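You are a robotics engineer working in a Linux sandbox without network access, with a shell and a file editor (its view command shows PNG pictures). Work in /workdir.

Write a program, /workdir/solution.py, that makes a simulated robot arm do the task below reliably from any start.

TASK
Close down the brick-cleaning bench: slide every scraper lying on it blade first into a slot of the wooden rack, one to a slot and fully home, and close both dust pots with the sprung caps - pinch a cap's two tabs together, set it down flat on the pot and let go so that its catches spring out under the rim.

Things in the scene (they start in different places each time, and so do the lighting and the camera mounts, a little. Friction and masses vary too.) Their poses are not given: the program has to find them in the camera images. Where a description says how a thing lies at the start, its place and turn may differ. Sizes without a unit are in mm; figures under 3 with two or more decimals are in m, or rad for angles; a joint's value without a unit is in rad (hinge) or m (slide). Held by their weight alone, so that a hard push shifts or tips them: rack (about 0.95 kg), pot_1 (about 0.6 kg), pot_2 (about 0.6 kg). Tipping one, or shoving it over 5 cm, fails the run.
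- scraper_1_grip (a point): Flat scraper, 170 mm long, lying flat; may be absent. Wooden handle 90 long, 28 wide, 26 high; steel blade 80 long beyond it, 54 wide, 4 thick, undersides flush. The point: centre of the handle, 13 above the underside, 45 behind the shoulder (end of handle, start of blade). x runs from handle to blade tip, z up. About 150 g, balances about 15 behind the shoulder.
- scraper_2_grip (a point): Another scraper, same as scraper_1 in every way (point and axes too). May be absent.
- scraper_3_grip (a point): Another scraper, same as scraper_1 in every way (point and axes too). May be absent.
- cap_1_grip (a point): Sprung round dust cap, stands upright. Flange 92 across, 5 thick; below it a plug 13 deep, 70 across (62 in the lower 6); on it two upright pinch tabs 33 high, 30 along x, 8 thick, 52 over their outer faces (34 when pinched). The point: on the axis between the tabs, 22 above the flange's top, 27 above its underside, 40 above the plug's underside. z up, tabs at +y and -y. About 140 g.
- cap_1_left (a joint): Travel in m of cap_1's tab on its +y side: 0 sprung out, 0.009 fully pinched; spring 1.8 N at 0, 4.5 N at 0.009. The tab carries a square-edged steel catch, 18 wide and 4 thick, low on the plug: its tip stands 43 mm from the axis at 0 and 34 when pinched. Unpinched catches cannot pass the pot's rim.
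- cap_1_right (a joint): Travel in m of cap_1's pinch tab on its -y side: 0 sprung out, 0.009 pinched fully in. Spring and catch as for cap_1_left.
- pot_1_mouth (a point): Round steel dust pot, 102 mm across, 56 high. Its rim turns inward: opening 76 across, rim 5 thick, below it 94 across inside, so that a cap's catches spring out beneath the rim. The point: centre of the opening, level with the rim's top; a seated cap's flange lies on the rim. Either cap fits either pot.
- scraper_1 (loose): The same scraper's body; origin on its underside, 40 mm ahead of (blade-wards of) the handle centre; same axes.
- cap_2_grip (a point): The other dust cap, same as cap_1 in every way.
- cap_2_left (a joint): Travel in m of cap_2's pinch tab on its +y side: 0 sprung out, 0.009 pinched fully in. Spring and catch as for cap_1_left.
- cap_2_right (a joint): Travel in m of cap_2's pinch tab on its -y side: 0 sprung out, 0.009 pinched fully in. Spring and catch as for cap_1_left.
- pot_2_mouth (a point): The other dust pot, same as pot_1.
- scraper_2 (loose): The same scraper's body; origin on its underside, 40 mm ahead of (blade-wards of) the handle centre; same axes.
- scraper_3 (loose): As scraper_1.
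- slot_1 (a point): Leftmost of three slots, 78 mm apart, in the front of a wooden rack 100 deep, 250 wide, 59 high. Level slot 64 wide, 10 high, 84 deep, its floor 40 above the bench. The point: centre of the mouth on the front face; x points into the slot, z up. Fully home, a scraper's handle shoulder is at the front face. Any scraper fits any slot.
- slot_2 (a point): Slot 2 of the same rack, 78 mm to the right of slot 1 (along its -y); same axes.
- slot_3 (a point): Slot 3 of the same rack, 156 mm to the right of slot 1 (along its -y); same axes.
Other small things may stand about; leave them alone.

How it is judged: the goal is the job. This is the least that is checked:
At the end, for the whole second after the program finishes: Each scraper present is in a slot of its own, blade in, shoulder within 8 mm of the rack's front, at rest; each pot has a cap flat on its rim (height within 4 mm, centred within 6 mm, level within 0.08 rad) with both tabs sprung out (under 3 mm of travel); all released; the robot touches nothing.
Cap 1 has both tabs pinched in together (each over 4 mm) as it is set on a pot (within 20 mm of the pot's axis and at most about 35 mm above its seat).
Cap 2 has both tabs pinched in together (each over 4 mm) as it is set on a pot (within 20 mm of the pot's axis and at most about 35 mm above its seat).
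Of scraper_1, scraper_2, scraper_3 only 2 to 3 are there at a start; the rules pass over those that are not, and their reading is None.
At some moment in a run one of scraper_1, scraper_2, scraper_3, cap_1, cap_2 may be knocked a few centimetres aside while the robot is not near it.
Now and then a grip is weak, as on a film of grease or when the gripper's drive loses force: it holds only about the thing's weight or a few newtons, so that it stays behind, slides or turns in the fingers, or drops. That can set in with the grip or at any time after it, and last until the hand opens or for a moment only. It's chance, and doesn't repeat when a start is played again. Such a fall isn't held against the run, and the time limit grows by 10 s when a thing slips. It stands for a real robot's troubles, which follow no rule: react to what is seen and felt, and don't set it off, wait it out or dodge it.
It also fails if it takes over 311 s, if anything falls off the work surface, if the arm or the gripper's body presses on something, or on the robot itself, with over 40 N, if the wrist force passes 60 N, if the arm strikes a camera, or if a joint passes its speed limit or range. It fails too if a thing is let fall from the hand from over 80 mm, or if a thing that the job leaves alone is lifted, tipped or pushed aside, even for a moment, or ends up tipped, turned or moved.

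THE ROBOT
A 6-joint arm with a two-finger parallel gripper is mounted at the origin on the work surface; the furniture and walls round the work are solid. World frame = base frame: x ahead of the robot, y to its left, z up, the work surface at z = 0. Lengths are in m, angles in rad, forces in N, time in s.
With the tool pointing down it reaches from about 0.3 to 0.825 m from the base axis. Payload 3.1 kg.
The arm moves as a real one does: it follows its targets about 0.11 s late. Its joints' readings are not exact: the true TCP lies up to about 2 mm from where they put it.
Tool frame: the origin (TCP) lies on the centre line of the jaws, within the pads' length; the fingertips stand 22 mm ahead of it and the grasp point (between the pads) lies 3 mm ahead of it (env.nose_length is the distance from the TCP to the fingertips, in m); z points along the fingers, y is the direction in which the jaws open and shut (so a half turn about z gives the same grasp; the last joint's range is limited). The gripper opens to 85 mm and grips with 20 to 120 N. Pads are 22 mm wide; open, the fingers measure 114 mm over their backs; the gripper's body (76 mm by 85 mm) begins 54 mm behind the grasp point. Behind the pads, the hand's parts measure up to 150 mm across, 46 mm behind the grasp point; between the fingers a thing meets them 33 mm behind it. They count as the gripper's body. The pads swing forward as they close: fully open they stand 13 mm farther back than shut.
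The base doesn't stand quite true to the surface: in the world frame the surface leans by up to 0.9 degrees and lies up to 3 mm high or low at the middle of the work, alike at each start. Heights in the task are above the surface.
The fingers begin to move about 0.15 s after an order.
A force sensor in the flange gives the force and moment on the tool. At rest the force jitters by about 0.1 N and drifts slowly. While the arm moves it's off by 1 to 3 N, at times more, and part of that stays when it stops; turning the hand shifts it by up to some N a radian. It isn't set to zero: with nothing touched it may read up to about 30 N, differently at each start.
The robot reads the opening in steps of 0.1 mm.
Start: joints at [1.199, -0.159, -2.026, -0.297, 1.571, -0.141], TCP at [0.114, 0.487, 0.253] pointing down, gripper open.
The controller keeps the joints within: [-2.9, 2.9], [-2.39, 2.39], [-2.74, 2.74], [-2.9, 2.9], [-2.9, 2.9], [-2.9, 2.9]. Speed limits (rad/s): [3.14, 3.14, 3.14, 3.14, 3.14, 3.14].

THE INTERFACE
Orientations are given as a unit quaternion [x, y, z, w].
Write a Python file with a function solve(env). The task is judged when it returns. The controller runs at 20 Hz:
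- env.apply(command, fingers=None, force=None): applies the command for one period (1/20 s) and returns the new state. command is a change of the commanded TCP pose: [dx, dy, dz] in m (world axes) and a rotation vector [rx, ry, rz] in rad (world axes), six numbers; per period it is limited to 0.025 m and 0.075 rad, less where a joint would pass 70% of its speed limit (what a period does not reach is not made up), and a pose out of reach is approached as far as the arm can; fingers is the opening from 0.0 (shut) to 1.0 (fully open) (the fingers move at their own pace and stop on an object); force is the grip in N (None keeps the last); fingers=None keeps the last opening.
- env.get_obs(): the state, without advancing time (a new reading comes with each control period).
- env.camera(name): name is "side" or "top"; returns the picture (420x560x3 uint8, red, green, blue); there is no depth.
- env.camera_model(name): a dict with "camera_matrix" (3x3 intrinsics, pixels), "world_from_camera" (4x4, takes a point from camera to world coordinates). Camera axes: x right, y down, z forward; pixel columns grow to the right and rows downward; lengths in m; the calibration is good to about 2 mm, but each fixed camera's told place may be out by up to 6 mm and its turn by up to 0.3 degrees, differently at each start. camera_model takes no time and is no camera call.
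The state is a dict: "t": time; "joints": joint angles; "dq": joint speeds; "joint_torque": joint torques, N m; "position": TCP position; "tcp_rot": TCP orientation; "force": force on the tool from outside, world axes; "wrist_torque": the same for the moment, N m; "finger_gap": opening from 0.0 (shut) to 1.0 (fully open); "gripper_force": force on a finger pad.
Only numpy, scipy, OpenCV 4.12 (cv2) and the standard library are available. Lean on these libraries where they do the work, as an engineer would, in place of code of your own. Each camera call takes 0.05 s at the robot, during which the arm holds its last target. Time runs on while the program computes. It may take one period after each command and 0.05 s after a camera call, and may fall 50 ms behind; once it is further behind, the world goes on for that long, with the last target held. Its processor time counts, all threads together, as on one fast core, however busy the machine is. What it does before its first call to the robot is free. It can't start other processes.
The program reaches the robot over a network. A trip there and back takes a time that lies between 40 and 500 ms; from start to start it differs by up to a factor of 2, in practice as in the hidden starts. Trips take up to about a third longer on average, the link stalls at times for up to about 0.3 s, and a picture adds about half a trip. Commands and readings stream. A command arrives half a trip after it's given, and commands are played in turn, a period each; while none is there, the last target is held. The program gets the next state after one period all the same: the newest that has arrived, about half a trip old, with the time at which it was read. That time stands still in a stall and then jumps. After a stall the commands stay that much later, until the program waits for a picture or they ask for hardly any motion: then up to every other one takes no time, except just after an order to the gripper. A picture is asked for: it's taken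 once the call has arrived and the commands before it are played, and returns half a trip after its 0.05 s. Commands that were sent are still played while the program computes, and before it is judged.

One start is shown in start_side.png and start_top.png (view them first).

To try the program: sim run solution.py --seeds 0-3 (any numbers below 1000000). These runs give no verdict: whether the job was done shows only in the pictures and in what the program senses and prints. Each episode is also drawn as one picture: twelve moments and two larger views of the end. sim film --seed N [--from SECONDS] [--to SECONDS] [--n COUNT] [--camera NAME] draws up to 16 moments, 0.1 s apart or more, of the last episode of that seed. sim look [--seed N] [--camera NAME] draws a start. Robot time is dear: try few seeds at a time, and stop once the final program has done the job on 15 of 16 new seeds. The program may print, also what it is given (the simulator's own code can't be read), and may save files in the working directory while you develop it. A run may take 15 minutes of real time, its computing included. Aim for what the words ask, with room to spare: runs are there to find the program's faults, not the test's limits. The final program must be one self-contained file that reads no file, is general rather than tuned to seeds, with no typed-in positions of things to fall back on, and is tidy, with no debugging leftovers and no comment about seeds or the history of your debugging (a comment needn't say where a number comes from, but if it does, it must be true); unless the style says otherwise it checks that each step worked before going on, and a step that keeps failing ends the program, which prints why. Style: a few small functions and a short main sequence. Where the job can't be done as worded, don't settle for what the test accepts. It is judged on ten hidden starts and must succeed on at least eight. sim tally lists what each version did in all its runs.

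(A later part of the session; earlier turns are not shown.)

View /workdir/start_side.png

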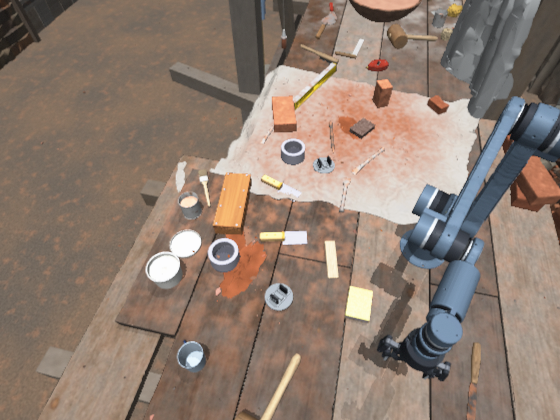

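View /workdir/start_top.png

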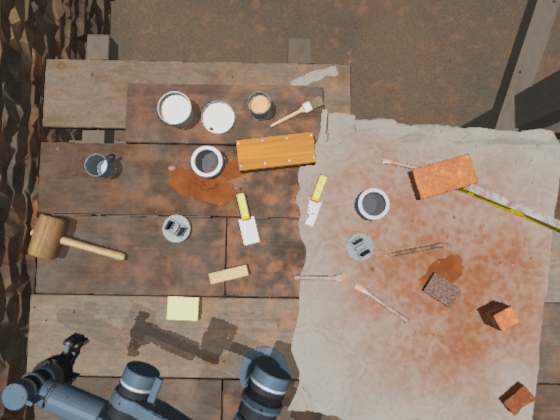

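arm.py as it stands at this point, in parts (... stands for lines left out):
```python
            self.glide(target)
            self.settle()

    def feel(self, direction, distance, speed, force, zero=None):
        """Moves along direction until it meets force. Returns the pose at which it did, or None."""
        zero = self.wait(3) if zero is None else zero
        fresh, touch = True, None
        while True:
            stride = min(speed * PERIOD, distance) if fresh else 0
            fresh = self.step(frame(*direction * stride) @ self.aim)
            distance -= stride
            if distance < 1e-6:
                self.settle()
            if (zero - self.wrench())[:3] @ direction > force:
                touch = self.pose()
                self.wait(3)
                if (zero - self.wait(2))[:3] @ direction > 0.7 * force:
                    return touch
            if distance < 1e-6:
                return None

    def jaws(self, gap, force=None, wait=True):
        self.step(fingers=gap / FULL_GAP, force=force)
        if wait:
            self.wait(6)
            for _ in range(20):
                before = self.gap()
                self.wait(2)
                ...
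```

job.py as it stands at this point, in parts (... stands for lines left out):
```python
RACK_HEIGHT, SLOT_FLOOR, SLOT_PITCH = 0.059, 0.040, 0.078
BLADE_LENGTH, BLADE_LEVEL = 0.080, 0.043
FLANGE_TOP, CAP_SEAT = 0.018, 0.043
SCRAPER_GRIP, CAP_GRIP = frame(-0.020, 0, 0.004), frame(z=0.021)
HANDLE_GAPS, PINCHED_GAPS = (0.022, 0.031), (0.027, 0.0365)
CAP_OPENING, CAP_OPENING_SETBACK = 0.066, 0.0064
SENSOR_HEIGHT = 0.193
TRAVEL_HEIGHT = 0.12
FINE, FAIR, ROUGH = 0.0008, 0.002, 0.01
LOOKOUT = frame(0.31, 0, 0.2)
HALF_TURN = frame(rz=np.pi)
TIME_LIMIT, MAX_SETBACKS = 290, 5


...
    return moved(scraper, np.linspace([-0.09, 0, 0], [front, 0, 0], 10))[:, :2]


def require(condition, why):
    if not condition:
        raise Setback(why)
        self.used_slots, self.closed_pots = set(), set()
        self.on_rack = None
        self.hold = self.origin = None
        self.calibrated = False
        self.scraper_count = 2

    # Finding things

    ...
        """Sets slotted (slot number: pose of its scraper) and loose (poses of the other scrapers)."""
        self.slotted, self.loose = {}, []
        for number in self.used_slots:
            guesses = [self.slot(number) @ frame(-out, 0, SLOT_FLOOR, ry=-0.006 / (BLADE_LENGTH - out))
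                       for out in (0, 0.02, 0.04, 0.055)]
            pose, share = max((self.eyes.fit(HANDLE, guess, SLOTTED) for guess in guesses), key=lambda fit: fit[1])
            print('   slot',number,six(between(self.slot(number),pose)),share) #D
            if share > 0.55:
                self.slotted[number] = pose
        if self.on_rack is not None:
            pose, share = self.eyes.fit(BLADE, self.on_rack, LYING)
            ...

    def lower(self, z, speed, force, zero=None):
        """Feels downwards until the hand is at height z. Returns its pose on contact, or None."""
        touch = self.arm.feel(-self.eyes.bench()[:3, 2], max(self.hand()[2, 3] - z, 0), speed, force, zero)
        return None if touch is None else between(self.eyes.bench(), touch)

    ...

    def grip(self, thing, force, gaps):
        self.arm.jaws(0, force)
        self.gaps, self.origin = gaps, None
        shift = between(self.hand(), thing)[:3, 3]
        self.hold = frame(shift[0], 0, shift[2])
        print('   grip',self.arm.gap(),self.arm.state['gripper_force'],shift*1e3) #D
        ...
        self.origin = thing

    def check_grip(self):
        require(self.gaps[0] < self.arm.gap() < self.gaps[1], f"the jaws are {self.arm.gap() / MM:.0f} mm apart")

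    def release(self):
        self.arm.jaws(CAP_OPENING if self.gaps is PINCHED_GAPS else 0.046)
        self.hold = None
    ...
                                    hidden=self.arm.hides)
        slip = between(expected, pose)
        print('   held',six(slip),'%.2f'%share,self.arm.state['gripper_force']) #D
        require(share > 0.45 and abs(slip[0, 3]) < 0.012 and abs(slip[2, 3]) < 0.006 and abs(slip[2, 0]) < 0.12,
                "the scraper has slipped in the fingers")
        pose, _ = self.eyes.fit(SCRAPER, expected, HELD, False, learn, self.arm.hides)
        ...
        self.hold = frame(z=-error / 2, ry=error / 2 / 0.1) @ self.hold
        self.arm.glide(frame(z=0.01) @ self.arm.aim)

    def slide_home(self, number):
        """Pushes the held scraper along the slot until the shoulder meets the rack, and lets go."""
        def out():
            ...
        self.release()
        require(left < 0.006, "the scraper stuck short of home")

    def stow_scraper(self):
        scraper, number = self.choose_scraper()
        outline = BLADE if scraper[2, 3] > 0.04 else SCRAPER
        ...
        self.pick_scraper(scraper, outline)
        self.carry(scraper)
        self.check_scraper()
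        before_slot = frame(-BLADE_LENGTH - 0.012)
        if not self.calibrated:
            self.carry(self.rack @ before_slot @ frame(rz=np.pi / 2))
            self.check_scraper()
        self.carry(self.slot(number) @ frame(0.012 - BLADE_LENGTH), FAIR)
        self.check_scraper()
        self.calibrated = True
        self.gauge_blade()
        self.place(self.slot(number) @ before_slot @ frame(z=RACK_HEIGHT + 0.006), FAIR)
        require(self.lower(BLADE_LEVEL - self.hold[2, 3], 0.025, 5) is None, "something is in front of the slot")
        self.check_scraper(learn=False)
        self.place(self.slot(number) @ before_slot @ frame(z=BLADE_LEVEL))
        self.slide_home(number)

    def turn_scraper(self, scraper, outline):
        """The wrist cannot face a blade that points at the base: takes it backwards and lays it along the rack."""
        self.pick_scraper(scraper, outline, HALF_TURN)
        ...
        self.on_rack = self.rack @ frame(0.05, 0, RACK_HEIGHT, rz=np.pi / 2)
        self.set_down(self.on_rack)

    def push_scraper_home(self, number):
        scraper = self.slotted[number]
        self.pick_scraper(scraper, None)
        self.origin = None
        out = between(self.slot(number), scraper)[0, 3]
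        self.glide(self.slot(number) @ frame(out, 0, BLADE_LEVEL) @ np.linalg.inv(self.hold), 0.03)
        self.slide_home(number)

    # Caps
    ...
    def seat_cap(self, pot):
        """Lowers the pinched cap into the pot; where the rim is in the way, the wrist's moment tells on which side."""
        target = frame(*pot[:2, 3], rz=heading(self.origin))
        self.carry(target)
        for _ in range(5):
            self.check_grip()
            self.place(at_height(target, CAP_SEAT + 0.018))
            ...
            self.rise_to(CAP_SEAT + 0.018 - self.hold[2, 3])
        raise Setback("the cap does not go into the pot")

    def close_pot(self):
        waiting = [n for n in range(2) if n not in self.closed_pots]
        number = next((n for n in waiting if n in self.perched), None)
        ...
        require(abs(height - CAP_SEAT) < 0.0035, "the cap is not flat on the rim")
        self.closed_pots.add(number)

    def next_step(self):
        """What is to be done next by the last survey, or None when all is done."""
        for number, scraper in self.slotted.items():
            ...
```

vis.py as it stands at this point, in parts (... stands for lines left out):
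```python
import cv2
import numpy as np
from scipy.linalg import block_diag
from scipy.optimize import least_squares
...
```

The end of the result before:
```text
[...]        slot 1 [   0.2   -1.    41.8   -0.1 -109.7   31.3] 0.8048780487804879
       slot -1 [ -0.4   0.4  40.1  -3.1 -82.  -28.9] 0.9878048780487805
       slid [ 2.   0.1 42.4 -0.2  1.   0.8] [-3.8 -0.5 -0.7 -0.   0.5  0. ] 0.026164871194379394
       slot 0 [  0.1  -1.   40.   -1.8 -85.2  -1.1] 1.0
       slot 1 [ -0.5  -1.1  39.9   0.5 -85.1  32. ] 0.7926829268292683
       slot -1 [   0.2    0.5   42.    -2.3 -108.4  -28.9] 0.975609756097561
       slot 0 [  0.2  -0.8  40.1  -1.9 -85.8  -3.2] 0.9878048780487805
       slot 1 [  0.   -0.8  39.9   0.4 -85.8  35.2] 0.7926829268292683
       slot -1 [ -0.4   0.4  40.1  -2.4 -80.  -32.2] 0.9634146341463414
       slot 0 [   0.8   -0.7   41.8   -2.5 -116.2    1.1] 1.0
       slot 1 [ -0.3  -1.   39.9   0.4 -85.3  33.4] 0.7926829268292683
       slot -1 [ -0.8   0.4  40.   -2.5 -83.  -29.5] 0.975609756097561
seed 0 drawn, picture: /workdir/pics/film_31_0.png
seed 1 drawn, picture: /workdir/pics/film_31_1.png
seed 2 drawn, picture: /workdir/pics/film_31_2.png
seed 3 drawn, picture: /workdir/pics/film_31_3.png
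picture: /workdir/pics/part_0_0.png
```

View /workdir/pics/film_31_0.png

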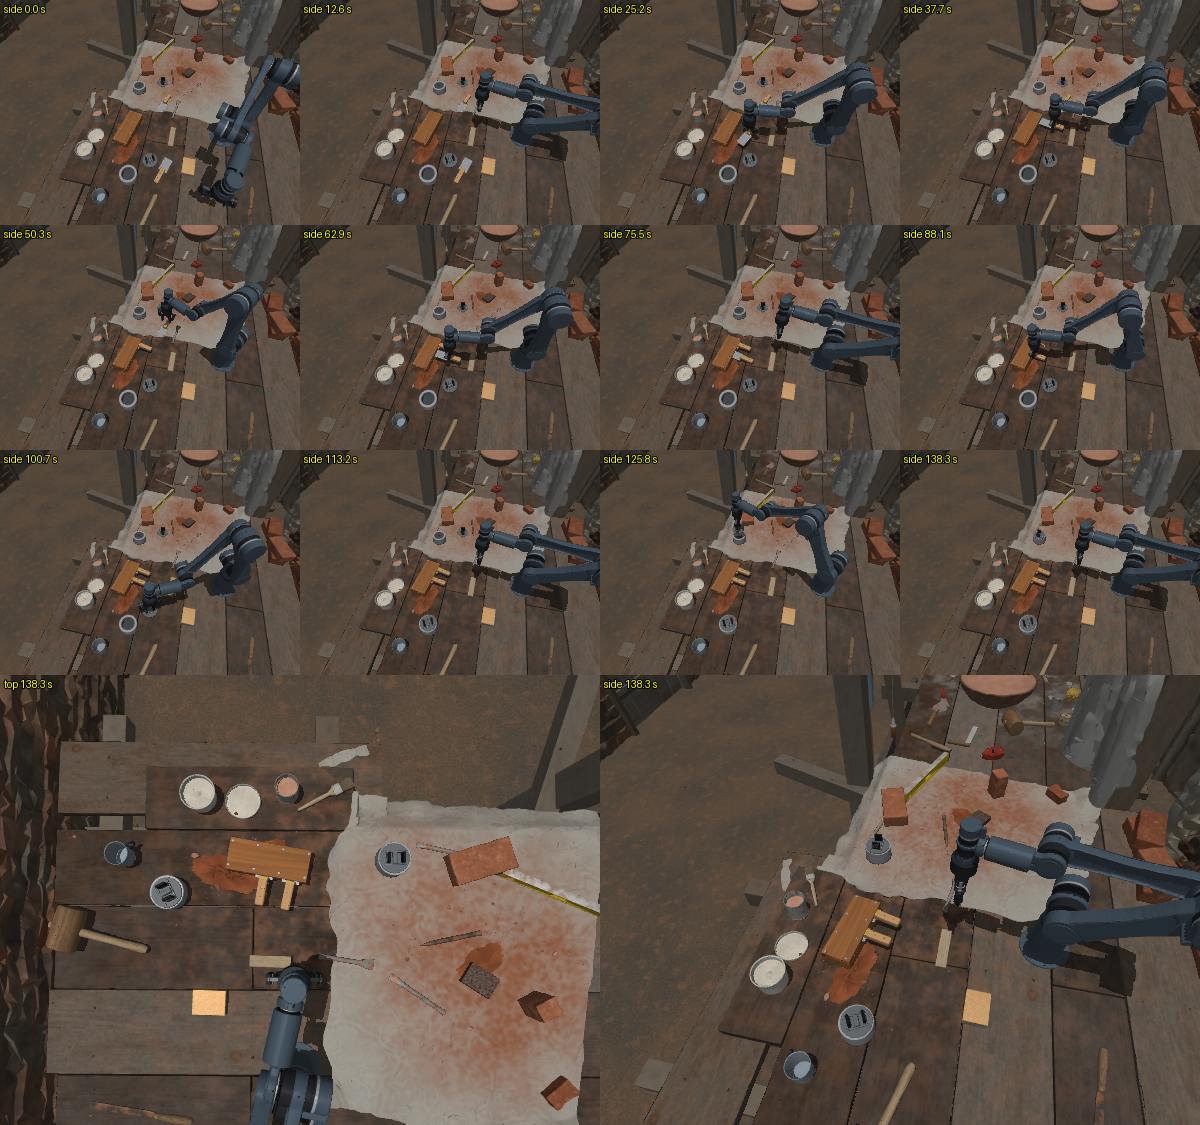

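```bash
cd /workdir; cat > sub.py <<'E'
def sub(f,pairs):
    s=open(f).read()
    for a,b in pairs:
        assert s.count(a)==1,(f,a,s.count(a))
        s=s.replace(a,b)
    open(f,'w').write(s)
def cut(f,a,b,new):
    s=open(f).read();i=s.index(a);j=s.index(b,i) if b else len(s)
    open(f,'w').write(s[:i]+new+s[j:])
E
python3 - <<'E'
from sub import *
cut('arm.py','    def feel(','    def jaws','''    def feel(self, direction, distance, speed, force, zero=None):
        """Moves along direction, holding its line, until it meets force. Returns the pose at which it did, or None."""
        zero = self.wait(3) if zero is None else zero
        fresh, trim_left = True, 0.004
        while distance > 0:
            goal = self.aim
            if fresh:
                stride = min(speed * PERIOD, distance)
                goal, distance = frame(*direction * stride) @ goal, distance - stride
                drift = self.pose()[:3, 3] - self.aim[:3, 3]
                trim = 0.1 * (drift - direction * (drift @ direction)) * (trim_left > 0)
                self.aim, trim_left = frame(*trim) @ self.aim, trim_left - np.linalg.norm(trim)
            fresh = self.step(goal)
            if distance <= 0:
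                self.settle()
            if (zero - self.wrench())[:3] @ direction > force:
                touch = self.pose()
                self.wait(3)
                if (zero - self.wait(2))[:3] @ direction > 0.7 * force:
                    return touch
        return None

''')
sub('job.py',[
("frame(-0.020, 0, 0.004)","frame(-0.022, 0, 0.004)"),
("FINE, FAIR, ROUGH = 0.0008, 0.002, 0.01","FINE, FAIR, ROUGH = 0.0008, 0.0015, 0.01"),
('''            guesses = [self.slot(number) @ frame(-out, 0, SLOT_FLOOR, ry=-0.006 / (BLADE_LENGTH - out))
                       for out in (0, 0.02, 0.04, 0.055)]
''','''            guesses = [self.slot(number) @ drooping(out * MM) for out in range(0, 76, 15)]
'''),
("share > 0.55:\n                self.slotted","share > 0.65:\n                self.slotted"),
('''def require(''','''def drooping(out):
    """How a scraper rests in a slot with its shoulder out in front: wedged by its tip, or with its handle on the bench."""
    tilt = min(0.006 / (BLADE_LENGTH - out), SLOT_FLOOR / (0.09 + out))
    return frame(z=SLOT_FLOOR, ry=-tilt) @ frame(-out)


def require('''),
("        self.gaps, self.origin = gaps, None\n","        self.force, self.gaps, self.origin = force, gaps, None\n"),
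('''mm apart")
''','''mm apart")
        require(self.arm.state["gripper_force"] > self.force / 2, "the grip is weak")
'''),
("abs(slip[0, 3]) < 0.012","abs(slip[0, 3]) < 0.02"),
("        self.calibrated = False\n","        self.calibrated = False\n        self.pushes = Counter()\n"),
])
cut('job.py','    def slide_home','    def stow_scraper','''    def standing_out(self, number, scraper):
        return -between(self.slot(number), scraper)[0, 3]

    def advance(self, number, goal, speed):
        """Slides the held scraper on until its shoulder is goal from the rack. Returns whether it ran freely.

        The rack slides under less force than the wrist can tell for sure, so it is watched as well."""
        slot = self.slot(number)
        distance = self.standing_out(number, self.hand() @ self.hold) - goal
        blocked = self.arm.feel((self.eyes.bench() @ slot)[:3, 0], distance, speed, 3.5) is not None
        self.eyes.look()
        rack, share = self.eyes.fit(RACK, self.rack, LYING, hidden=self.arm.hides, reaches=(8, 5, 3, 2, 1.5))
        if share > 0.5:
            self.rack = at_height(rack, 0)
        print('   slid',goal,blocked,six(between(self.slot(number), self.hand() @ self.hold)),six(between(slot,self.slot(number))),'%.2f'%share,self.arm.state['gripper_force']) #D
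        return not blocked and share > 0.5 and apart(slot, self.slot(number)) < 0.005

    def slide_home(self, number):
        """Pushes the held scraper along the slot until the shoulder meets the rack, and lets go."""
        self.used_slots.add(number)
        for goal, speed in ((0.07, 0.015), (0.045, 0.035), (0.02, 0.035), (-0.003, 0.018)):
            out = self.standing_out(number, self.hand() @ self.hold)
            if out > goal + 0.002:
                self.place(self.slot(number) @ frame(-out, 0, BLADE_LEVEL), FINE if out > BLADE_LENGTH else FAIR)
                if not self.advance(number, goal, speed):
                    break
        out = self.standing_out(number, self.hand() @ self.hold)
        if out > 0.045:
            self.glide(self.slot(number) @ BEFORE_SLOT @ frame(z=BLADE_LEVEL) @ np.linalg.inv(self.hold), 0.05)
            raise Setback("the blade did not enter the slot")
        self.arm.glide(frame(z=-0.002) @ self.arm.aim)
        self.release()

''')
cut('job.py','        before_slot = frame','    def turn_scraper','''        if not self.calibrated:
            self.carry(self.rack @ BEFORE_SLOT @ frame(rz=np.pi / 2))
            self.check_scraper()
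            self.calibrated = True
        self.carry(self.slot(number) @ frame(0.012 - BLADE_LENGTH), FAIR)
        self.check_scraper()
        self.gauge_blade()
        self.place(self.slot(number) @ BEFORE_SLOT @ frame(z=RACK_HEIGHT + 0.006), FAIR)
        require(self.lower(BLADE_LEVEL - self.hold[2, 3], 0.025, 5) is None, "something is in front of the slot")
        self.check_scraper(learn=False)
        self.slide_home(number)

''')
cut('job.py','    def push_scraper_home','    # Caps','''    def push_scraper_home(self, number):
        self.pushes[number] += 1
        self.pick_scraper(self.slotted[number], None)
        self.origin = None
        self.slide_home(number)

''')
cut('job.py','        self.carry(target)\n','    def close_pot','''        self.carry(self.origin)
        self.check_grip()
        self.carry(target, FINE)
        for _ in range(4):
            self.check_grip()
            zero = self.arm.wait(4)
            touch = self.touch_down(CAP_SEAT + 0.004 - self.hold[2, 3], 0.01, 5)
            require(touch is not None, "the cap did not meet the pot")
            height = (touch @ self.hold)[2, 3]
            fx, fy, fz, mx, my, _ = self.arm.wait(4) - zero
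            side = np.array([-my - SENSOR_TO_RIM * fx, mx - SENSOR_TO_RIM * fy])
            print('   seat',height*1e3-43,np.array([fx,fy,fz]),side/fz*1e3,self.arm.gap(),self.arm.state['gripper_force'],six(between(pot,touch@self.hold))[:2]) #D
            if height < CAP_SEAT + 0.0035:
                return
            target = frame(*side / np.linalg.norm(side) * (-0.003 if height < CAP_SEAT + 0.0115 else -0.006)) @ target
            self.arm.glide(frame(z=0.008) @ self.arm.aim)
            self.place(at_height(target, height + 0.005))
        raise Setback("the cap does not go into the pot")

''')
sub('job.py',[("SENSOR_HEIGHT = 0.193","SENSOR_TO_RIM = 0.207"),("HALF_TURN = ","BEFORE_SLOT = frame(-BLADE_LENGTH - 0.012)\nHALF_TURN = "),
("TIME_LIMIT, MAX_SETBACKS = 290, 5","TIME_LIMIT, MAX_TRIES = 300, 6"),
("max(self.hand()[2, 3] - z, 0), speed","self.hand()[2, 3] - z, speed")])
cut('job.py','    def next_step',None,'''    # Deciding

    def progress(self):
        home = sum(self.standing_out(number, scraper) < 0.005 for number, scraper in self.slotted.items())
        return home + len(self.closed_pots)

    def work(self):
        """Does the next thing that the last survey calls for. Returns False when nothing is left."""
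        proud = [number for number, scraper in self.slotted.items()
                 if self.standing_out(number, scraper) > 0.003 and self.pushes[number] < 3]
        if proud:
            self.push_scraper_home(proud[0])
        elif self.loose and len(self.slotted) < 3:
            self.stow_scraper()
        elif len(self.closed_pots) < 2:
            self.close_pot()
        else:
            require(self.progress() >= self.scraper_count + 2, "a scraper is missing or will not go home")
            return False
        return True


def solve(env):
    job = Job(env)
    try:
        job.find_fixtures()
        job.feel_bench_height()
    except Setback as why:
        print(f"Stopped: {why}.")
        return
    tries = Counter()
    while True:
        job.survey()
        tries[job.progress()] += 1
        print('%.1f'%job.arm.state['t'],job.progress(),job.eyes.errors*1e3) #D
        if tries[job.progress()] > MAX_TRIES or job.arm.state["t"] > TIME_LIMIT:
            print("Stopped:", "out of time." if job.arm.state["t"] > TIME_LIMIT else "the same step keeps failing.")
            return
        try:
            if not job.work():
                print("Done: every scraper is home and both pots are closed.")
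                return
        except Setback as why:
            print(f"Setback at {job.arm.state['t']:.0f} s: {why}.")
            job.recover()
''')
sub('vis.py',[("import cv2\n","from collections import Counter\n\nimport cv2\n")])
E
cat > inj.py <<'E'

# fault injection (test only)
_g=Job.gauge_blade;_s=Job.touch_down;_c=Job.check_scraper;N=Counter()
def g(self):
    N['g']+=1
    if N['g']==3:
        print('INJ drop scraper over rack edge');self.arm.jaws(.05);self.arm.jaws(0);self.check_grip()
    _g(self)
    if N['g']==1: print('INJ blade 8mm off');self.hold=frame(z=.008)@self.hold
Job.gauge_blade=g
def s(self,z,m,f):
    if f==5:
        N['s']+=1
        if N['s']==1: print('INJ drop cap on pot');self.glide(frame(.004,.003)@self.hand());self.arm.jaws(.066);self.arm.jaws(0);self.check_grip()
        if N['s']==2: print('INJ cap 9 mm off');self.hold=frame(.009)@self.hold;self.glide(self.hand()@frame(-.009))
    return _s(self,z,m,f)
Job.touch_down=s
E
cat vis.py arm.py job.py dbg.py > dev.py; cat dev.py inj.py > devi.py; (sim run devi.py --seeds 7-8 > ri.txt; sim run dev.py --seeds 13-16 > r.txt); cat ri.txt; grep -v '^       \(scr\|cap\|slot\|held\|grip\|perched\) ' r.txt
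```

```text
seed 7: ran (249.27 s, 17.38 s of it while the program computed)
  peaks (forces smoothed over 0.04 s; joint_speed as a share of its limit): {'wrist_N': 35.31, 'joint_speed': 0.44}
  printed:
       scr [ 491.6   21.4    0.    -0.2    0.  -524.1] 0.91 0.97
       scr [ 542.3  190.2   -0.    -0.2   -0.2 1903.7] 0.87 0.98
       scr [ 492.    21.4    0.    -0.2   -0.  -524.6] 0.91 0.96
       scr [ 542.7  190.    -0.    -0.2   -0.1 1903.7] 0.87 0.98
       cap [ 366.1 -270.9   -0.     0.2   -0.1 1376.4] 0.95 0.83 0.55
       cap [542.3 365.9   0.   -0.   -0.1 649.9] 0.95 1.00 0.69
    11.2 0 [-0.5 -0.1 -4.4  0.3  0.2 -0.   0.5 -1.3 -1.7  0.6 -1.2  1.2  1.4 -2.4 10. ]
       hover [ 0.   0.6 -0.1 -0.1  0.  -2.9] 0.8585858585858586
       grip 0.026164871194379394 89.5896327495575 [21.2  0.5 -3.6]
       held [ 0.5  1.7  0.9  0.  25.6  2.7] 0.79 88.99156451225281
       held [-2.7 -2.2  0.  -0.5 -2.  -1.3] 1.00 88.99101376533508
       held [ 0.6  0.1 -1.2 -0.3 -3.4 -2. ] 0.64 88.97650480270386
       gauge -0.2263561746407433
    INJ blade 8mm off
       held [-0.4  0.8 -5.5 -0.5 19.   0.6] 0.72 89.02066111564636
       slid 0.07 False [-80.    3.7  43.3  -1.5  -3.3 -40.4] [ 9.7 -0.7  0.   0.   0.  39.4] 0.97 89.07323241233826
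    Setback at 35 s: the blade did not enter the slot.
       slot -1 [ -5.7   2.1  39.6   0.5 -75.8 -18. ] 0.08536585365853659
       scr [ 540.1  189.4   -0.    -0.2   -0.1 1903. ] 0.85 0.98
       scr [ 443.    -9.3    0.1   -0.2   -0.  -479.8] 0.85 0.94
       cap [ 363.4 -271.3   -0.     0.2   -0.1 1379.4] 0.93 0.83 0.56
       cap [539.8 365.2   0.   -0.   -0.1 649.4] 0.93 0.98 0.69
    44.9 0 [-0.4  1.  -3.9 -0.7  0.6  0.4  2.3 -1.4 -1.9  0.5 -0.5  1.1  1.4 -3.3 10.4]
       hover [ 0.2 -0.6 -0.  -0.1  0.1 19.3] 0.898989898989899
       grip 0.02604145199063232 91.3692319393158 [21.4  0.2 -4.3]
       held [ 0.4  0.2  1.4 -0.  16.3  4. ] 0.85 90.77992558479309
       held [ 0.8  0.2 -1.5 -0.3 -9.7 -0.1] 0.68 90.733562707901
       gauge -0.45163071298987695
       held [  0.5   0.2  -1.   -0.4 -17.9   2.2] 0.76 90.78388094902039
       slid 0.07 False [-70.5   0.1  43.   -0.5  -0.9   0.3] [0.2 0.  0.  0.  0.  1.7] 0.96 90.78377723693848
       slid 0.045 False [-44.7  -0.   43.   -0.5  -0.7   6.6] [-0.5 -0.   0.   0.   0.  -4.3] 0.99 90.78335165977478
       slid 0.02 False [-20.1   0.5  43.1  -0.6  -0.8   3.1] [-0.1 -0.5  0.   0.   0.  -1.1] 0.97 90.78444242477417
       slid -0.003 False [ 2.   0.5 42.7 -1.3  0.3  0.3] [ 0.4 -0.4  0.   0.   0.   1.8] 0.97 90.78271150588989
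       slot -1 [ -0.1  -0.3  39.9  -0.1 -87.6 -13.5] 0.8170731707317073
       scr [ 540.2  189.1   -0.    -0.2   -0.1 1903.2] 0.86 0.98
       cap [ 363.5 -271.5   -0.     0.2   -0.1 1375.2] 0.93 0.81 0.55
       cap [539.9 364.9   0.   -0.   -0.1 645.9] 0.92 0.99 0.69
    74.6 1 [-0.2  0.9 -3.6 -0.7  0.6  0.6  2.6 -1.3 -2.5  0.7 -0.6  1.3  1.3 -4.4 10.1]
       hover [ 0.   0.2 -0.1 -0.   0.1 -1.9] 0.9381443298969072
       grip 0.02604145199063232 92.41577982902527 [22.3 -0.7 -5.5]
       held [-0.  -0.1 -0.  -0.1  6.1 -0.8] 0.98 91.86628460884094
       held [-0.5  0.  -0.1 -0.2 33.3  2.3] 0.73 91.6880214214325
    INJ drop scraper over rack edge
    Setback at 92 s: the jaws are 0 mm apart.
       slot -1 [   0.1   -0.2   40.     0.2 -102.9   -7.7] 0.7560975609756098
       scr [ 552.8   73.6   31.8  -49.3 -345.7  -66.8] 0.84 0.97
       cap [ 363.3 -271.6    0.     0.2   -0.1 1374.7] 0.94 0.82 0.56
       cap [539.8 364.8   0.   -0.   -0.1 649.6] 0.92 0.99 0.69
    94.5 1 [-0.3  0.9 -3.5 -0.8  0.7  0.6  2.9 -1.4 -1.7  0.7 -0.8  1.5  1.4 -3.6 10.4]
       hover [-0.1 -0.1  0.  -0.1 -0.   2.5] 0.957983193277311
       grip 0.026164871194379394 88.37778407450969 [21.4  0.6 -3.5]
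       held [ 1.  -0.1  0.9 -0.2 10.1  3. ] 0.73 88.41539817593002
       held [-0.7 -0.  -0.2 -0.2  9.9 -2. ] 0.73 88.41974330716766
       gauge -0.41811382862117635
       held [  0.3   0.1  -0.   -0.3 -10.7   2.1] 0.79 88.46020769402458
       slid 0.07 False [-70.6  -0.1  42.9  -1.2  -1.5   1.8] [ 0.  -0.1  0.   0.   0.  -1.3] 0.94 88.44262590926519
       slid 0.045 False [-44.5   0.1  43.   -1.2  -1.3  -4.9] [-0.7 -0.   0.   0.   0.   4.3] 0.95 88.4420255682744
       slid 0.02 False [-19.9   0.1  43.1  -0.5  -1.3  -3. ] [-0.2  0.1  0.   0.   0.   3.5] 0.93 88.44329107652811
       slid -0.003 False [ 1.6 -0.2 42.7 -0.3 -0.4  4.6] [ 0.9  0.3  0.   0.   0.  -4. ] 0.89 88.50437814127872
       slot 1 [ -0.    0.4  40.2  -0.8 -78.9   8.8] 0.9512195121951219
       slot -1 [  0.1  -0.1  40.    0.1 -87.5 -14.2] 0.8048780487804879
       cap [ 363.9 -271.     0.     0.1   -0.1 1376.2] 0.94 0.84 0.56
       cap [539.8 364.8   0.   -0.   -0.1 647.7] 0.92 0.99 0.69
    124.3 2 [-0.3  0.9 -3.4 -0.9  0.7  0.6  3.  -1.3 -1.5  0.6 -0.9  1.6  1.3 -3.4 10.3]
       hover [-0.   0.3 -0.1 -0.  -0.  -0.4] 0.95
       press -0.2490694258581727
       grip 0.03134847775175644 32.88848519325256 [ -3.    1.6 -25.7]
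    INJ drop cap on pot
    Setback at 142 s: the jaws are 0 mm apart.
       slot 1 [ -0.2   0.4  40.3  -0.3 -76.8   8.5] 0.9634146341463414
       slot -1 [ -0.2  -0.1  39.9  -0.2 -86.7 -12.7] 0.8170731707317073
       perched 1 [  0.    0.   43.    0.    0.  524.5] 0.6920264
       cap [ 363.4 -271.4   -0.     0.2   -0.1 1376. ] 0.94 0.84 0.56
    145.4 2 [-0.4  0.9 -3.4 -0.9  0.7  0.6  3.  -1.3 -1.6  0.7 -0.8  1.6  1.2 -3.8 10. ]
       press 54.09614825757521
       grip 0.033816861826697894 29.806161595042795 [  0.   -1.3 -18.9]
    INJ cap 9 mm off
       seat 12.813636876039759 [2.6 1.  8.8] [-21.1 -24. ] 0.033816861826697894 29.9829587736167 [0.6 1.1]
       seat 11.290715797663829 [-3.  -1.7 10.3] [-4.5 22.9] 0.033816861826697894 30.489420478697866 [4.5 4.6]
       seat 10.531638943007337 [1.  0.1 6.9] [  5.7 -19.7] 0.03270608899297424 28.50625761318952 [4. 3.]
       seat 5.586949432339573 [-1.2  0.4  7.6] [ 29.3 -22.8] 0.03171873536299766 29.079635739326477 [3.6 4.6]
    Setback at 180 s: the cap does not go into the pot.
       slot 1 [ -0.1   0.3  40.2  -0.6 -79.6   7.8] 0.926829268292683
       slot -1 [  0.4  -0.1  39.9  -0.2 -87.9 -11.3] 0.7682926829268293
       perched 1 [ -3.    3.   43.    0.    0.  527.5] 0.69338566
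       cap [ 363.8 -271.     0.     0.1   -0.  1376. ] 0.94 0.86 0.56
    188.6 2 [-0.4  0.9 -3.4 -0.9  0.7  0.6  3.  -1.3 -1.6  0.7 -0.8  1.6  1.2 -3.8 10. ]
       press 43.07171497900342
       grip 0.031471896955503516 34.55890595912933 [  0.2   0.9 -21.7]
       seat 12.838785897571725 [-2.8 -1.1  9.3] [32.4 -7.3] 0.031471896955503516 33.13497841358185 [ 0.9 -0.6]
       seat 0.16237589353038828 [-2.2 -0.8 11.1] [-22.1 -10.4] 0.031471896955503516 33.708014488220215 [-4.5  0.6]
       press 43.16232472951327
       slot 1 [ -0.2   0.3  40.2  -0.2 -79.1   5.5] 0.9512195121951219
       slot -1 [  0.3  -0.2  40.   -0.2 -86.4 -16.1] 0.7926829268292683
       perched 1 [ -9.    0.   43.    0.    0.  538.7] 0.69619364
       cap [ 363.4 -271.4   -0.     0.2   -0.1 1375.7] 0.94 0.83 0.56
    219.1 3 [-0.4  0.9 -3.4 -0.9  0.7  0.6  3.  -1.3 -1.6  0.7 -0.8  1.6  1.2 -3.8 10. ]
       hover [ 2.3  1.   0.1 -0.   0.1  0.1] 0.8653846153846154
       press -0.005810745083784791
       grip 0.031471896955503516 32.07450091838837 [ -2.1  -3.  -24.3]
       seat 0.12047421681207737 [-2.4  1.3 11.3] [-7.6 10.4] 0.031471896955503516 32.30034112930298 [ 0.5 -1.1]
       press 43.177534671043446
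       slot 1 [ -0.1   0.7  40.3  -0.6 -74.6  11.5] 0.975609756097561
       slot -1 [ -0.4   0.   40.    0.  -84.6 -13.7] 0.7804878048780488
       perched 0 [   0.     0.    43.     0.     0.  1521.1] 0.5927609
       perched 1 [ -9.    0.   43.    0.    0.  540.1] 0.69701606
    245.8 4 [-0.4  0.9 -3.4 -0.9  0.7  0.6  3.  -1.3 -1.6  0.7 -0.8  1.6  1.2 -3.8 10. ]
    Done: every scraper is home and both pots are closed.
seed 8: ran (118.97 s, 12.37 s of it while the program computed)
  peaks (forces smoothed over 0.04 s; joint_speed as a share of its limit): {'wrist_N': 26.36, 'joint_speed': 0.44}
  printed:
       scr [ 483.5  -66.4    0.     0.     0.2 3097.5] 0.91 0.94
       scr [ 433.3 -260.4   -0.1   -0.2   -0.2  958.5] 0.86 0.81
       scr [ 483.8  -66.5    0.1    0.     0.3 3097.3] 0.91 0.94
       scr [ 433.7 -260.7    0.    -0.2   -0.2  960.4] 0.87 0.83
       cap [ 474.7 -398.7    0.     0.1    0.   118. ] 0.96 0.95 0.63
       cap [ 531.   352.8    0.    -0.1   -0.  1392.8] 0.94 0.98 0.65
    11.6 0 [ 2.1 -0.1 -4.1  0.4  2.1 -0.4 -0.3  1.1 -2.6 -1.2 -1.4  1.2  1.2 -2.9  8.3]
       hover [ -0.2   0.7   0.1   0.2  -0.  -38.1] 0.6446280991735537
       grip 0.02604145199063232 90.48401355743408 [-21.   -2.5  -5.8]
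       held [-0.8  4.4 -1.2  0.1 32.2  1.2] 0.43 93.02181959152222
    Setback at 22 s: the scraper has slipped in the fingers.
       scr [ 487.1  -74.7    0.     0.1    0.5 3092.8] 0.91 0.93
       scr [ 433.7 -260.7    0.    -0.2   -0.2  960.3] 0.87 0.82
       cap [ 531.1  352.8    0.    -0.1   -0.  1394.9] 0.94 0.98 0.65
       cap [ 477.7 -361.3   -0.     0.1    0.   202.6] 0.93 0.86 0.62
    30.0 0 [ 2.1 -0.1 -4.1  0.4  2.1 -0.4 -0.3  1.1 -2.6 -1.2 -1.4  1.2  1.2 -2.9  8.3]
       hover [ -0.2   0.8   0.    0.2   0.  -32.4] 0.6639344262295082
       grip 0.02604145199063232 90.14567255973816 [-22.   -2.1  -5.4]
       held [-0.8  5.5  0.4 -0.  13.8  0.9] 0.43 89.55963134765625
    Setback at 40 s: the scraper has slipped in the fingers.
       scr [ 487.7  -80.6    0.     0.1    0.4 3080.8] 0.88 0.93
       scr [ 433.7 -260.7    0.    -0.2   -0.2  960. ] 0.87 0.82
       cap [ 531.1  352.8    0.    -0.1   -0.  1393.8] 0.94 0.98 0.65
       cap [ 477.7 -361.3   -0.     0.1    0.   201.4] 0.93 0.86 0.62
    47.8 0 [ 2.1 -0.1 -4.1  0.4  2.1 -0.4 -0.3  1.1 -2.6 -1.2 -1.4  1.2  1.2 -2.9  8.3]
       hover [ -0.6   0.2   0.1   0.   -0.1 -39.1] 0.6363636363636364
       grip 0.026164871194379394 89.32393670082092 [-22.7  -1.   -3.4]
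       held [ -1.6   4.4   0.1  -0.  -17.6   1.9] 0.42 88.91300439834595
    Setback at 56 s: the scraper has slipped in the fingers.
       scr [ 489.3  -87.1   -0.     0.1    0.3 3064.7] 0.87 0.86
       scr [ 433.7 -260.7    0.    -0.2   -0.2  960.2] 0.87 0.82
       cap [ 531.1  352.8    0.    -0.1   -0.  1393.3] 0.94 0.98 0.65
       cap [ 477.7 -361.3   -0.     0.1    0.   202. ] 0.93 0.88 0.62
    64.0 0 [ 2.1 -0.1 -4.1  0.4  2.1 -0.4 -0.3  1.1 -2.6 -1.2 -1.4  1.2  1.2 -2.9  8.3]
       hover [ -0.4   0.7   0.1   0.   -0.  -36.9] 0.5833333333333334
       grip 0.026164871194379394 89.30347681045532 [-22.4  -0.1  -3.4]
       held [ -0.8   0.3  -0.6   0.2 -32.2   3. ] 0.31 88.9399516582489
    Setback at 72 s: the scraper has slipped in the fingers.
       scr [ 433.7 -260.7    0.    -0.2   -0.2  960.7] 0.87 0.84
       scr [ 490.4  -92.3   -0.1    0.1    0.2 3050.6] 0.86 0.83
       cap [ 531.1  352.8    0.    -0.1   -0.  1393.7] 0.94 0.98 0.65
       cap [ 477.7 -361.2   -0.     0.1    0.   203.1] 0.93 0.86 0.62
    80.9 0 [ 2.1 -0.1 -4.1  0.4  2.1 -0.4 -0.3  1.1 -2.6 -1.2 -1.4  1.2  1.2 -2.9  8.3]
       hover [ -0.3   1.5   0.    0.   -0.  -46.6] 0.5630252100840336
       grip 0.026164871194379394 89.24791932106018 [-22.5  -0.5  -3.4]
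       held [  0.   -7.   -0.2   0.  -25.8  -1. ] 0.22 88.97149085998535
    Setback at 89 s: the scraper has slipped in the fingers.
       scr [ 433.7 -260.7    0.    -0.2   -0.2  960.6] 0.87 0.83
       scr [ 491.6  -98.2   -0.1    0.1    0.2 3034.6] 0.85 0.76
       cap [ 531.1  352.8    0.    -0.1   -0.  1393. ] 0.94 0.98 0.65
       cap [ 477.7 -361.3   -0.     0.1    0.   202.7] 0.94 0.86 0.62
    97.2 0 [ 2.1 -0.1 -4.1  0.4  2.1 -0.4 -0.3  1.1 -2.6 -1.2 -1.4  1.2  1.2 -2.9  8.3]
       hover [ -0.4   1.3   0.    0.   -0.  -40.2] 0.5126050420168067
       grip 0.02604145199063232 89.82668280601501 [-22.4  -0.4  -5.3]
       held [ 2.2 -5.6 -1.1  0.1 30.  -2. ] 0.15 89.25270438194275
    Setback at 106 s: the scraper has slipped in the fingers.
       scr [ 433.7 -260.7    0.    -0.2   -0.2  960.3] 0.87 0.82
       scr [ 491.4 -104.1   -0.1    0.1    0.3 3007.8] 0.83 0.75
       cap [ 531.   352.8    0.    -0.1   -0.  1392.6] 0.94 0.98 0.65
       cap [ 477.7 -361.3   -0.     0.1    0.   202.4] 0.94 0.89 0.62
    115.9 0 [ 2.1 -0.1 -4.1  0.4  2.1 -0.4 -0.3  1.1 -2.6 -1.2 -1.4  1.2  1.2 -2.9  8.3]
    Stopped: the same step keeps failing.
seed 7 drawn, picture: /workdir/pics/film_33_7.png
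seed 8 drawn, picture: /workdir/pics/film_33_8.png
2 run
seed 13: ran (157.12 s, 12.42 s of it while the program computed)
  peaks (forces smoothed over 0.04 s; joint_speed as a share of its limit): {'wrist_N': 16.07, 'joint_speed': 0.55}
  printed:
    12.5 0 [ 1.6  1.5 -4.4 -0.8  1.6 -1.2 -2.5 -1.1 -3.3  0.6 -2.4  1.9  1.3 -1.2  9.6]
       hover [ 0.  -0.1 -0.  -0.1  0.   1.9] 0.9557522123893806
       gauge 0.0707738349374834
       slid 0.07 False [-70.1  -0.1  43.    0.1   0.2   1.7] [-0.1  0.1  0.   0.   0.  -1.3] 0.96 89.23438310623169
       slid 0.045 False [-44.7  -0.3  42.9   0.5   0.2   5.1] [-0.6  0.1  0.   0.   0.  -4.7] 0.95 89.23722624778748
       slid 0.02 False [-20.3  -0.   42.9   0.4   0.3   1.2] [-0.1 -0.1  0.   0.   0.  -0.8] 0.96 89.24054861068726
       slid -0.003 False [ 1.5  0.1 42.7 -1.8  1.4 -3.7] [ 0.7 -0.5  0.   0.   0.   4.5] 0.98 89.31470274925232
    44.9 1 [ 1.1  2.3 -3.7 -1.5  1.4 -1.  -1.6 -0.7 -2.8  0.1 -1.9  1.9  1.3 -0.3 10.2]
       hover [ 0.2 -0.1  0.  -0.1  0.  -1.3] 1.0
       gauge 0.6368639905181204
       slid 0.07 False [-70.1  -0.4  43.    0.1   0.2   4. ] [ 0.2  0.1  0.   0.   0.  -3.7] 0.95 90.78833341598511
       slid 0.045 False [-44.6   0.7  43.    0.1   0.2  -6.2] [-0.9 -0.4  0.   0.   0.   6.3] 0.95 90.78846216201782
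       slid 0.02 False [-20.5  -0.   42.9   0.2   0.3  -3.4] [-0.2  0.1  0.   0.   0.   3.7] 0.94 90.78680992126465
       slid -0.003 False [ 1.9  0.1 42.6  0.2  1.1 -2.1] [0.3 0.  0.  0.  0.  2.5] 0.94 90.77409982681274
    73.1 2 [ 1.   2.2 -3.5 -1.6  1.4 -1.2 -1.3 -0.9 -2.   0.1 -2.   1.6  1.4  0.3 10.8]
       hover [ 0.3  0.6 -0.   0.   0.  -7.8] 0.576
       gauge -0.013705430915472716
       slid 0.07 False [-69.8   0.6  43.   -0.3   0.2  -0.2] [ 0.1 -0.   0.   0.   0.   0.7] 0.90 89.28654670715332
       slid 0.045 False [-44.7  -0.8  43.    0.3   0.2   3.9] [-0.5  0.2  0.   0.   0.  -4. ] 0.88 89.28685069084167
       slid 0.02 False [-20.1   0.3  42.9   0.3   0.3  -0.6] [-0.1 -0.1  0.   0.   0.   1.1] 0.91 89.28974747657776
       slid -0.003 False [ 1.5  0.2 42.3  0.2  1.8  3.3] [ 0.6  0.1  0.   0.   0.  -1.3] 0.89 89.34258699417114
    102.8 3 [ 1.   2.1 -3.5 -1.7  1.4 -1.1 -1.2 -1.  -1.8 -0.  -2.1  2.   1.4  0.7 10.6]
       hover [ 2.8  0.5  0.1 -0.   0.1 -0. ] 0.875
       press 1.8997229116798873
       seat -0.07882174840786149 [-1.9  1.4 11.2] [-15.6  -2.4] 0.0319655737704918 31.989372755633667 [ 0.4 -1. ]
       press 43.078407670419445
    128.3 4 [ 0.9  2.1 -3.3 -1.6  1.5 -0.9 -1.4 -0.3 -2.8  0.6 -1.9  1.7  1.5 -3.   9.7]
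       hover [-0.2 -0.4 -0.1 -0.   0.  -0.5] 0.975
       press -0.6725593006753593
       seat -0.05282200798293957 [-3.1 -1.7 10.6] [-8.4  5.2] 0.03159531615925059 31.932286620140076 [ 1.1 -0.5]
       press 42.78784290349208
    153.6 5 [ 0.9  2.2 -3.3 -1.6  1.6 -0.9 -1.4 -0.3 -2.8  0.6 -1.9  1.7  1.2 -3.4  8.1]
    Done: every scraper is home and both pots are closed.
seed 14: ran (166.32 s, 13.04 s of it while the program computed)
  peaks (forces smoothed over 0.04 s; joint_speed as a share of its limit): {'wrist_N': 19.52, 'joint_speed': 0.51}
  printed:
    13.2 0 [ 1.2 -1.  -0.5  0.7  1.1 -0.3  1.3  1.6 -1.7 -1.3  0.7  0.5  0.1  2.3  3.6]
       hover [-0.  -0.2  0.  -0.   0.  -2.5] 0.961038961038961
       gauge -1.2022004017054402
       slid 0.07 False [-70.6   0.5  43.    1.6  -1.   -2.8] [ 0.4 -0.2  0.   0.   0.   2.6] 0.84 89.09853100776672
       slid 0.045 False [-45.4   0.3  43.    2.1  -1.    0.4] [-0.   0.1  0.   0.   0.  -0.4] 0.83 89.09905672073364
       slid 0.02 False [-20.3   0.2  43.    1.8  -1.    0.3] [-0.2 -0.3  0.   0.   0.  -0.5] 0.85 89.0994644165039
       slid -0.003 False [ 2.2 -0.3 42.7  0.8  0.  -0.3] [0.1 0.1 0.  0.  0.  0.3] 0.83 89.1532838344574
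    47.5 1 [ 2.2 -0.6  0.   0.2  2.1  0.2  2.6  0.5 -1.3 -0.8  1.1  0.7  0.3  0.4  3.6]
       hover [ 0.1 -0.3  0.   0.   0.  -9.2] 0.8705882352941177
       gauge -0.6872024131382646
       slid 0.07 False [-70.   -0.1  43.    1.3  -0.9   0.9] [ 0.1  0.   0.   0.   0.  -1. ] 0.83 90.11524200439453
       slid 0.045 False [-45.5  -0.   43.    1.7  -0.9  -0.4] [-0.1 -0.   0.   0.   0.   0.2] 0.82 90.11625051498413
       slid 0.02 False [-20.6   0.1  43.    1.6  -1.    0.6] [-0.1 -0.1  0.   0.   0.  -0.8] 0.87 90.11607527732849
       slid -0.003 False [ 2.3  0.1 42.8  1.8 -0.4 -0.5] [-0.  -0.1  0.   0.   0.   0.3] 0.85 90.11757016181946
    77.0 2 [ 2.4 -0.8  0.7  0.3  2.5  0.5  2.8 -0.1 -0.9 -0.7  1.   0.9  0.4 -0.4  3.8]
       hover [  0.3   1.7   0.    0.    0.1 -32.3] 0.5490196078431373
       gauge -2.687901366491871
       slid 0.07 False [-70.9   0.2  42.9  -0.7   0.   -0.7] [ 0.3  0.2  0.   0.   0.  -1.4] 0.82 88.75035881996155
       slid 0.045 False [-44.9   0.   43.   -0.1   0.   -1.9] [-0.1  0.1  0.   0.   0.  -0.1] 0.85 88.7472939491272
       slid 0.02 False [-20.   -0.3  43.   -0.1   0.1  -3.1] [-0.2  0.2  0.   0.   0.   1. ] 0.84 88.74692559242249
       slid -0.003 False [ 1.9 -0.1 42.7 -0.1  0.9  2.5] [ 0.6  0.1  0.   0.   0.  -4.2] 0.82 88.86932730674744
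    113.1 3 [ 2.6 -1.3 -0.1  0.1  2.7  0.3  3.2 -0.4 -0.  -1.   0.5  1.4  0.1  1.5  3.2]
       hover [ 0.   0.2  0.1  0.   0.1 68.1] 0.9433962264150944
       press 3.6610347556926928
       seat 0.46486526597340116 [-4.1  1.3 11.2] [  7.2 -11.5] 0.031471896955503516 32.488099336624146 [ 1.  -0.4]
       press 43.57542900545359
    136.6 4 [ 2.8 -1.3  0.7  0.1  2.5  0.2  2.8  0.5 -0.7 -0.1  0.9  1.   1.7 -1.5 10.4]
       hover [-0.4  0.5 -0.  -0.   0.   0.1] 0.65
       press -1.3227831694582644
       seat -0.2147640685220722 [-3.  -2.1 11.2] [-6.6  7.9] 0.031471896955503516 32.74499595165253 [0.6 0.5]
       press 42.64506140938987
    162.8 5 [ 2.8 -1.3  1.   0.1  2.5  0.2  2.8  1.  -1.3  0.3  0.9  0.9  1.3 -3.4  8.2]
    Done: every scraper is home and both pots are closed.
seed 15: ran (133.79 s, 10.66 s of it while the program computed)
  peaks (forces smoothed over 0.04 s; joint_speed as a share of its limit): {'wrist_N': 13.77, 'joint_speed': 0.44}
  printed:
    11.5 0 [ 0.1  0.4 -5.   0.2  0.9  0.2 -1.  -1.6 -3.   0.9 -2.1  0.8  1.5  0.7 10.5]
       hover [-0.1  0.1 -0.   0.1  0.  -2. ] 0.8235294117647058
       gauge -0.09688286476167152
       slid 0.07 False [-70.4   0.2  43.   -0.6  -0.1  -0.4] [0.  0.  0.  0.  0.  0.2] 0.98 89.47375774383545
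       slid 0.045 False [-44.6  -0.4  43.   -0.6  -0.1   5.1] [-0.8  0.2  0.   0.   0.  -5.2] 0.99 89.47302460670471
       slid 0.02 False [-20.2   0.1  42.9  -0.7  -0.1   1.2] [-0.2 -0.1  0.   0.   0.  -1.3] 0.99 89.47692275047302
       slid -0.003 False [ 2.7  0.3 43.  -0.8 -0.2  0.1] [-0.1 -0.3  0.   0.   0.  -0.2] 0.97 89.47676181793213
    48.2 1 [ 0.9  0.1 -4.6  0.3  1.2  0.5 -0.9 -2.  -1.9  1.2 -2.2  1.2  1.3  0.6 10.3]
       hover [ 0.3 -0.1 -0.1 -0.1  0.1  0.6] 0.9680851063829787
       gauge 1.1522718327481862
       slid 0.07 False [-69.6  -0.1  42.7  -0.3  -2.4   0.6] [ 0.1 -0.1  0.   0.   0.  -1.1] 0.97 90.38583040237427
       slid 0.045 False [-44.5   0.4  43.   -0.3  -2.2  -5.2] [-0.5 -0.2  0.   0.   0.   4.6] 0.96 90.38556218147278
       slid 0.02 False [-19.8   0.2  43.   -0.3  -2.2  -4.1] [-0.2 -0.2  0.   0.   0.   3.5] 0.96 90.38596630096436
       slid -0.003 False [ 1.9 -0.3 42.7  0.6 -1.3  2.7] [ 0.7  0.5  0.   0.   0.  -3.1] 0.92 90.46833872795105
    79.4 2 [ 1.   0.1 -4.2  0.   1.5  0.4  0.  -2.2 -2.   1.2 -2.5  0.8  1.2 -0.2 10.4]
       hover [  0.9   0.2   0.    0.1   0.  161.3] 0.8723404255319149
       press 1.0761849231599174
       seat 0.7832526313838954 [-2.8  2.1 10.7] [-1.   5.4] 0.03159531615925059 32.811182141304016 [ 0.6 -0.4]
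       press 43.79067110183439
    101.9 3 [ 1.   0.1 -4.   0.   1.4  0.4 -0.1 -1.8 -2.3  1.6 -2.3  0.6  1.7 -1.2 13.2]
       hover [ 0.2  0.  -0.  -0.   0.   0. ] 0.975
       press -1.7219457032404857
       seat 7.218143993477078 [-2.5 -2.  12.3] [21. -2.] 0.03134847775175644 32.35881686210632 [ 1.  -0.3]
       seat 0.4103694178131789 [-2.4 -0.5 11. ] [-3.6 -4.5] 0.03134847775175644 32.31375217437744 [-3.1  1.2]
       press 43.15597617146373
    130.3 4 [ 0.9  0.2 -3.9  0.1  1.5  0.5 -0.2 -1.4 -3.1  1.9 -2.3  0.4  1.2 -3.6 10.4]
    Done: every scraper is home and both pots are closed.
seed 16: ran (129.82 s, 11.32 s of it while the program computed)
  peaks (forces smoothed over 0.04 s; joint_speed as a share of its limit): {'wrist_N': 15.84, 'joint_speed': 0.44}
  printed:
    11.5 0 [ 0.5 -2.  -4.5  1.9  0.5 -0.3  2.6 -0.4 -3.   0.2  0.2  1.4  1.8 -2.2 12.4]
       hover [ 0.1 -0.3  0.  -0.1 -0.   4.5] 0.8859649122807017
       gauge 0.7292629055039648
       slid 0.07 False [-71.    0.2  43.   -1.2  -1.3  -0.5] [ 0.2 -0.1  0.   0.   0.   1.5] 0.94 90.46066403388977
       slid 0.045 False [-44.6  -0.2  43.   -0.7  -1.2   5.4] [-0.5  0.1  0.   0.   0.  -4. ] 0.95 90.4600989818573
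       slid 0.02 False [-19.9   0.3  43.   -0.7  -1.2   2.7] [-0.2 -0.3  0.   0.   0.  -1.6] 0.95 90.459805727005
       slid -0.003 False [ 2.4 -0.1 42.7 -2.  -0.2  1.2] [ 0.3 -0.1  0.   0.   0.   0.2] 0.96 90.4621160030365
    45.3 1 [-2.3 -0.9 -3.7  1.2 -1.5 -0.4  3.   1.9 -4.3 -1.6  0.4  1.3  1.8  0.7 12.8]
       hover [ 0.1  0.4 -0.1 -0.1  0.1  2.8] 0.9306930693069307
       gauge -0.14337283799221306
       slid 0.07 False [-69.9  -0.1  43.   -0.7  -0.8  -3.2] [-0.4 -0.2  0.   0.   0.   1.9] 0.87 90.39366245269775
       slid 0.045 False [-45.1   0.4  43.   -0.7  -0.7  -3. ] [-0.3 -0.3  0.   0.   0.   1.8] 0.94 90.39241075515747
       slid 0.02 False [-20.5  -0.1  42.9  -0.6  -0.7  -2.6] [-0.1  0.1  0.   0.   0.   1.4] 0.94 90.39219260215759
       slid -0.003 False [ 2.1  0.2 42.6 -0.6  0.3 -2.2] [ 0.1 -0.1  0.   0.   0.   1. ] 0.94 90.387282371521
    74.6 2 [-2.4 -1.  -3.3  1.2 -1.4 -0.2  3.3  1.7 -4.2 -1.7  0.3  1.6  1.8  0.5 13. ]
       hover [  0.9  -0.1   0.    0.    0.  205.2] 0.8518518518518519
       press 0.9808475734084977
       seat -0.09355563027502001 [-2.1  1.  11.2] [-5.9  2.7] 0.031471896955503516 32.90516138076782 [1.  0.5]
       press 43.02309575825887
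    99.9 3 [-2.4 -1.  -2.9  1.2 -1.4 -0.2  3.2  2.1 -4.7 -1.4  0.4  1.4  2.1 -1.1 14.2]
       hover [ 0.5 -0.2 -0.1  0.   0.   2.3] 0.9565217391304348
       press -2.4716235703665275
       seat 0.10681721979869963 [-2.5 -0.6 11.7] [-10.4 -12.1] 0.031471896955503516 32.471641302108765 [0.5 1.1]
       press 42.83557072049164
    126.3 4 [-2.6 -0.9 -2.5  1.3 -1.1 -0.1  3.2  2.4 -5.3 -1.2  0.4  1.3  1.3 -3.6  9.9]
    Done: every scraper is home and both pots are closed.
seed 13 drawn, picture: /workdir/pics/film_37_13.png
seed 14 drawn, picture: /workdir/pics/film_37_14.png
seed 15 drawn, picture: /workdir/pics/film_37_15.png
seed 16 drawn, picture: /workdir/pics/film_37_16.png
4 run
```

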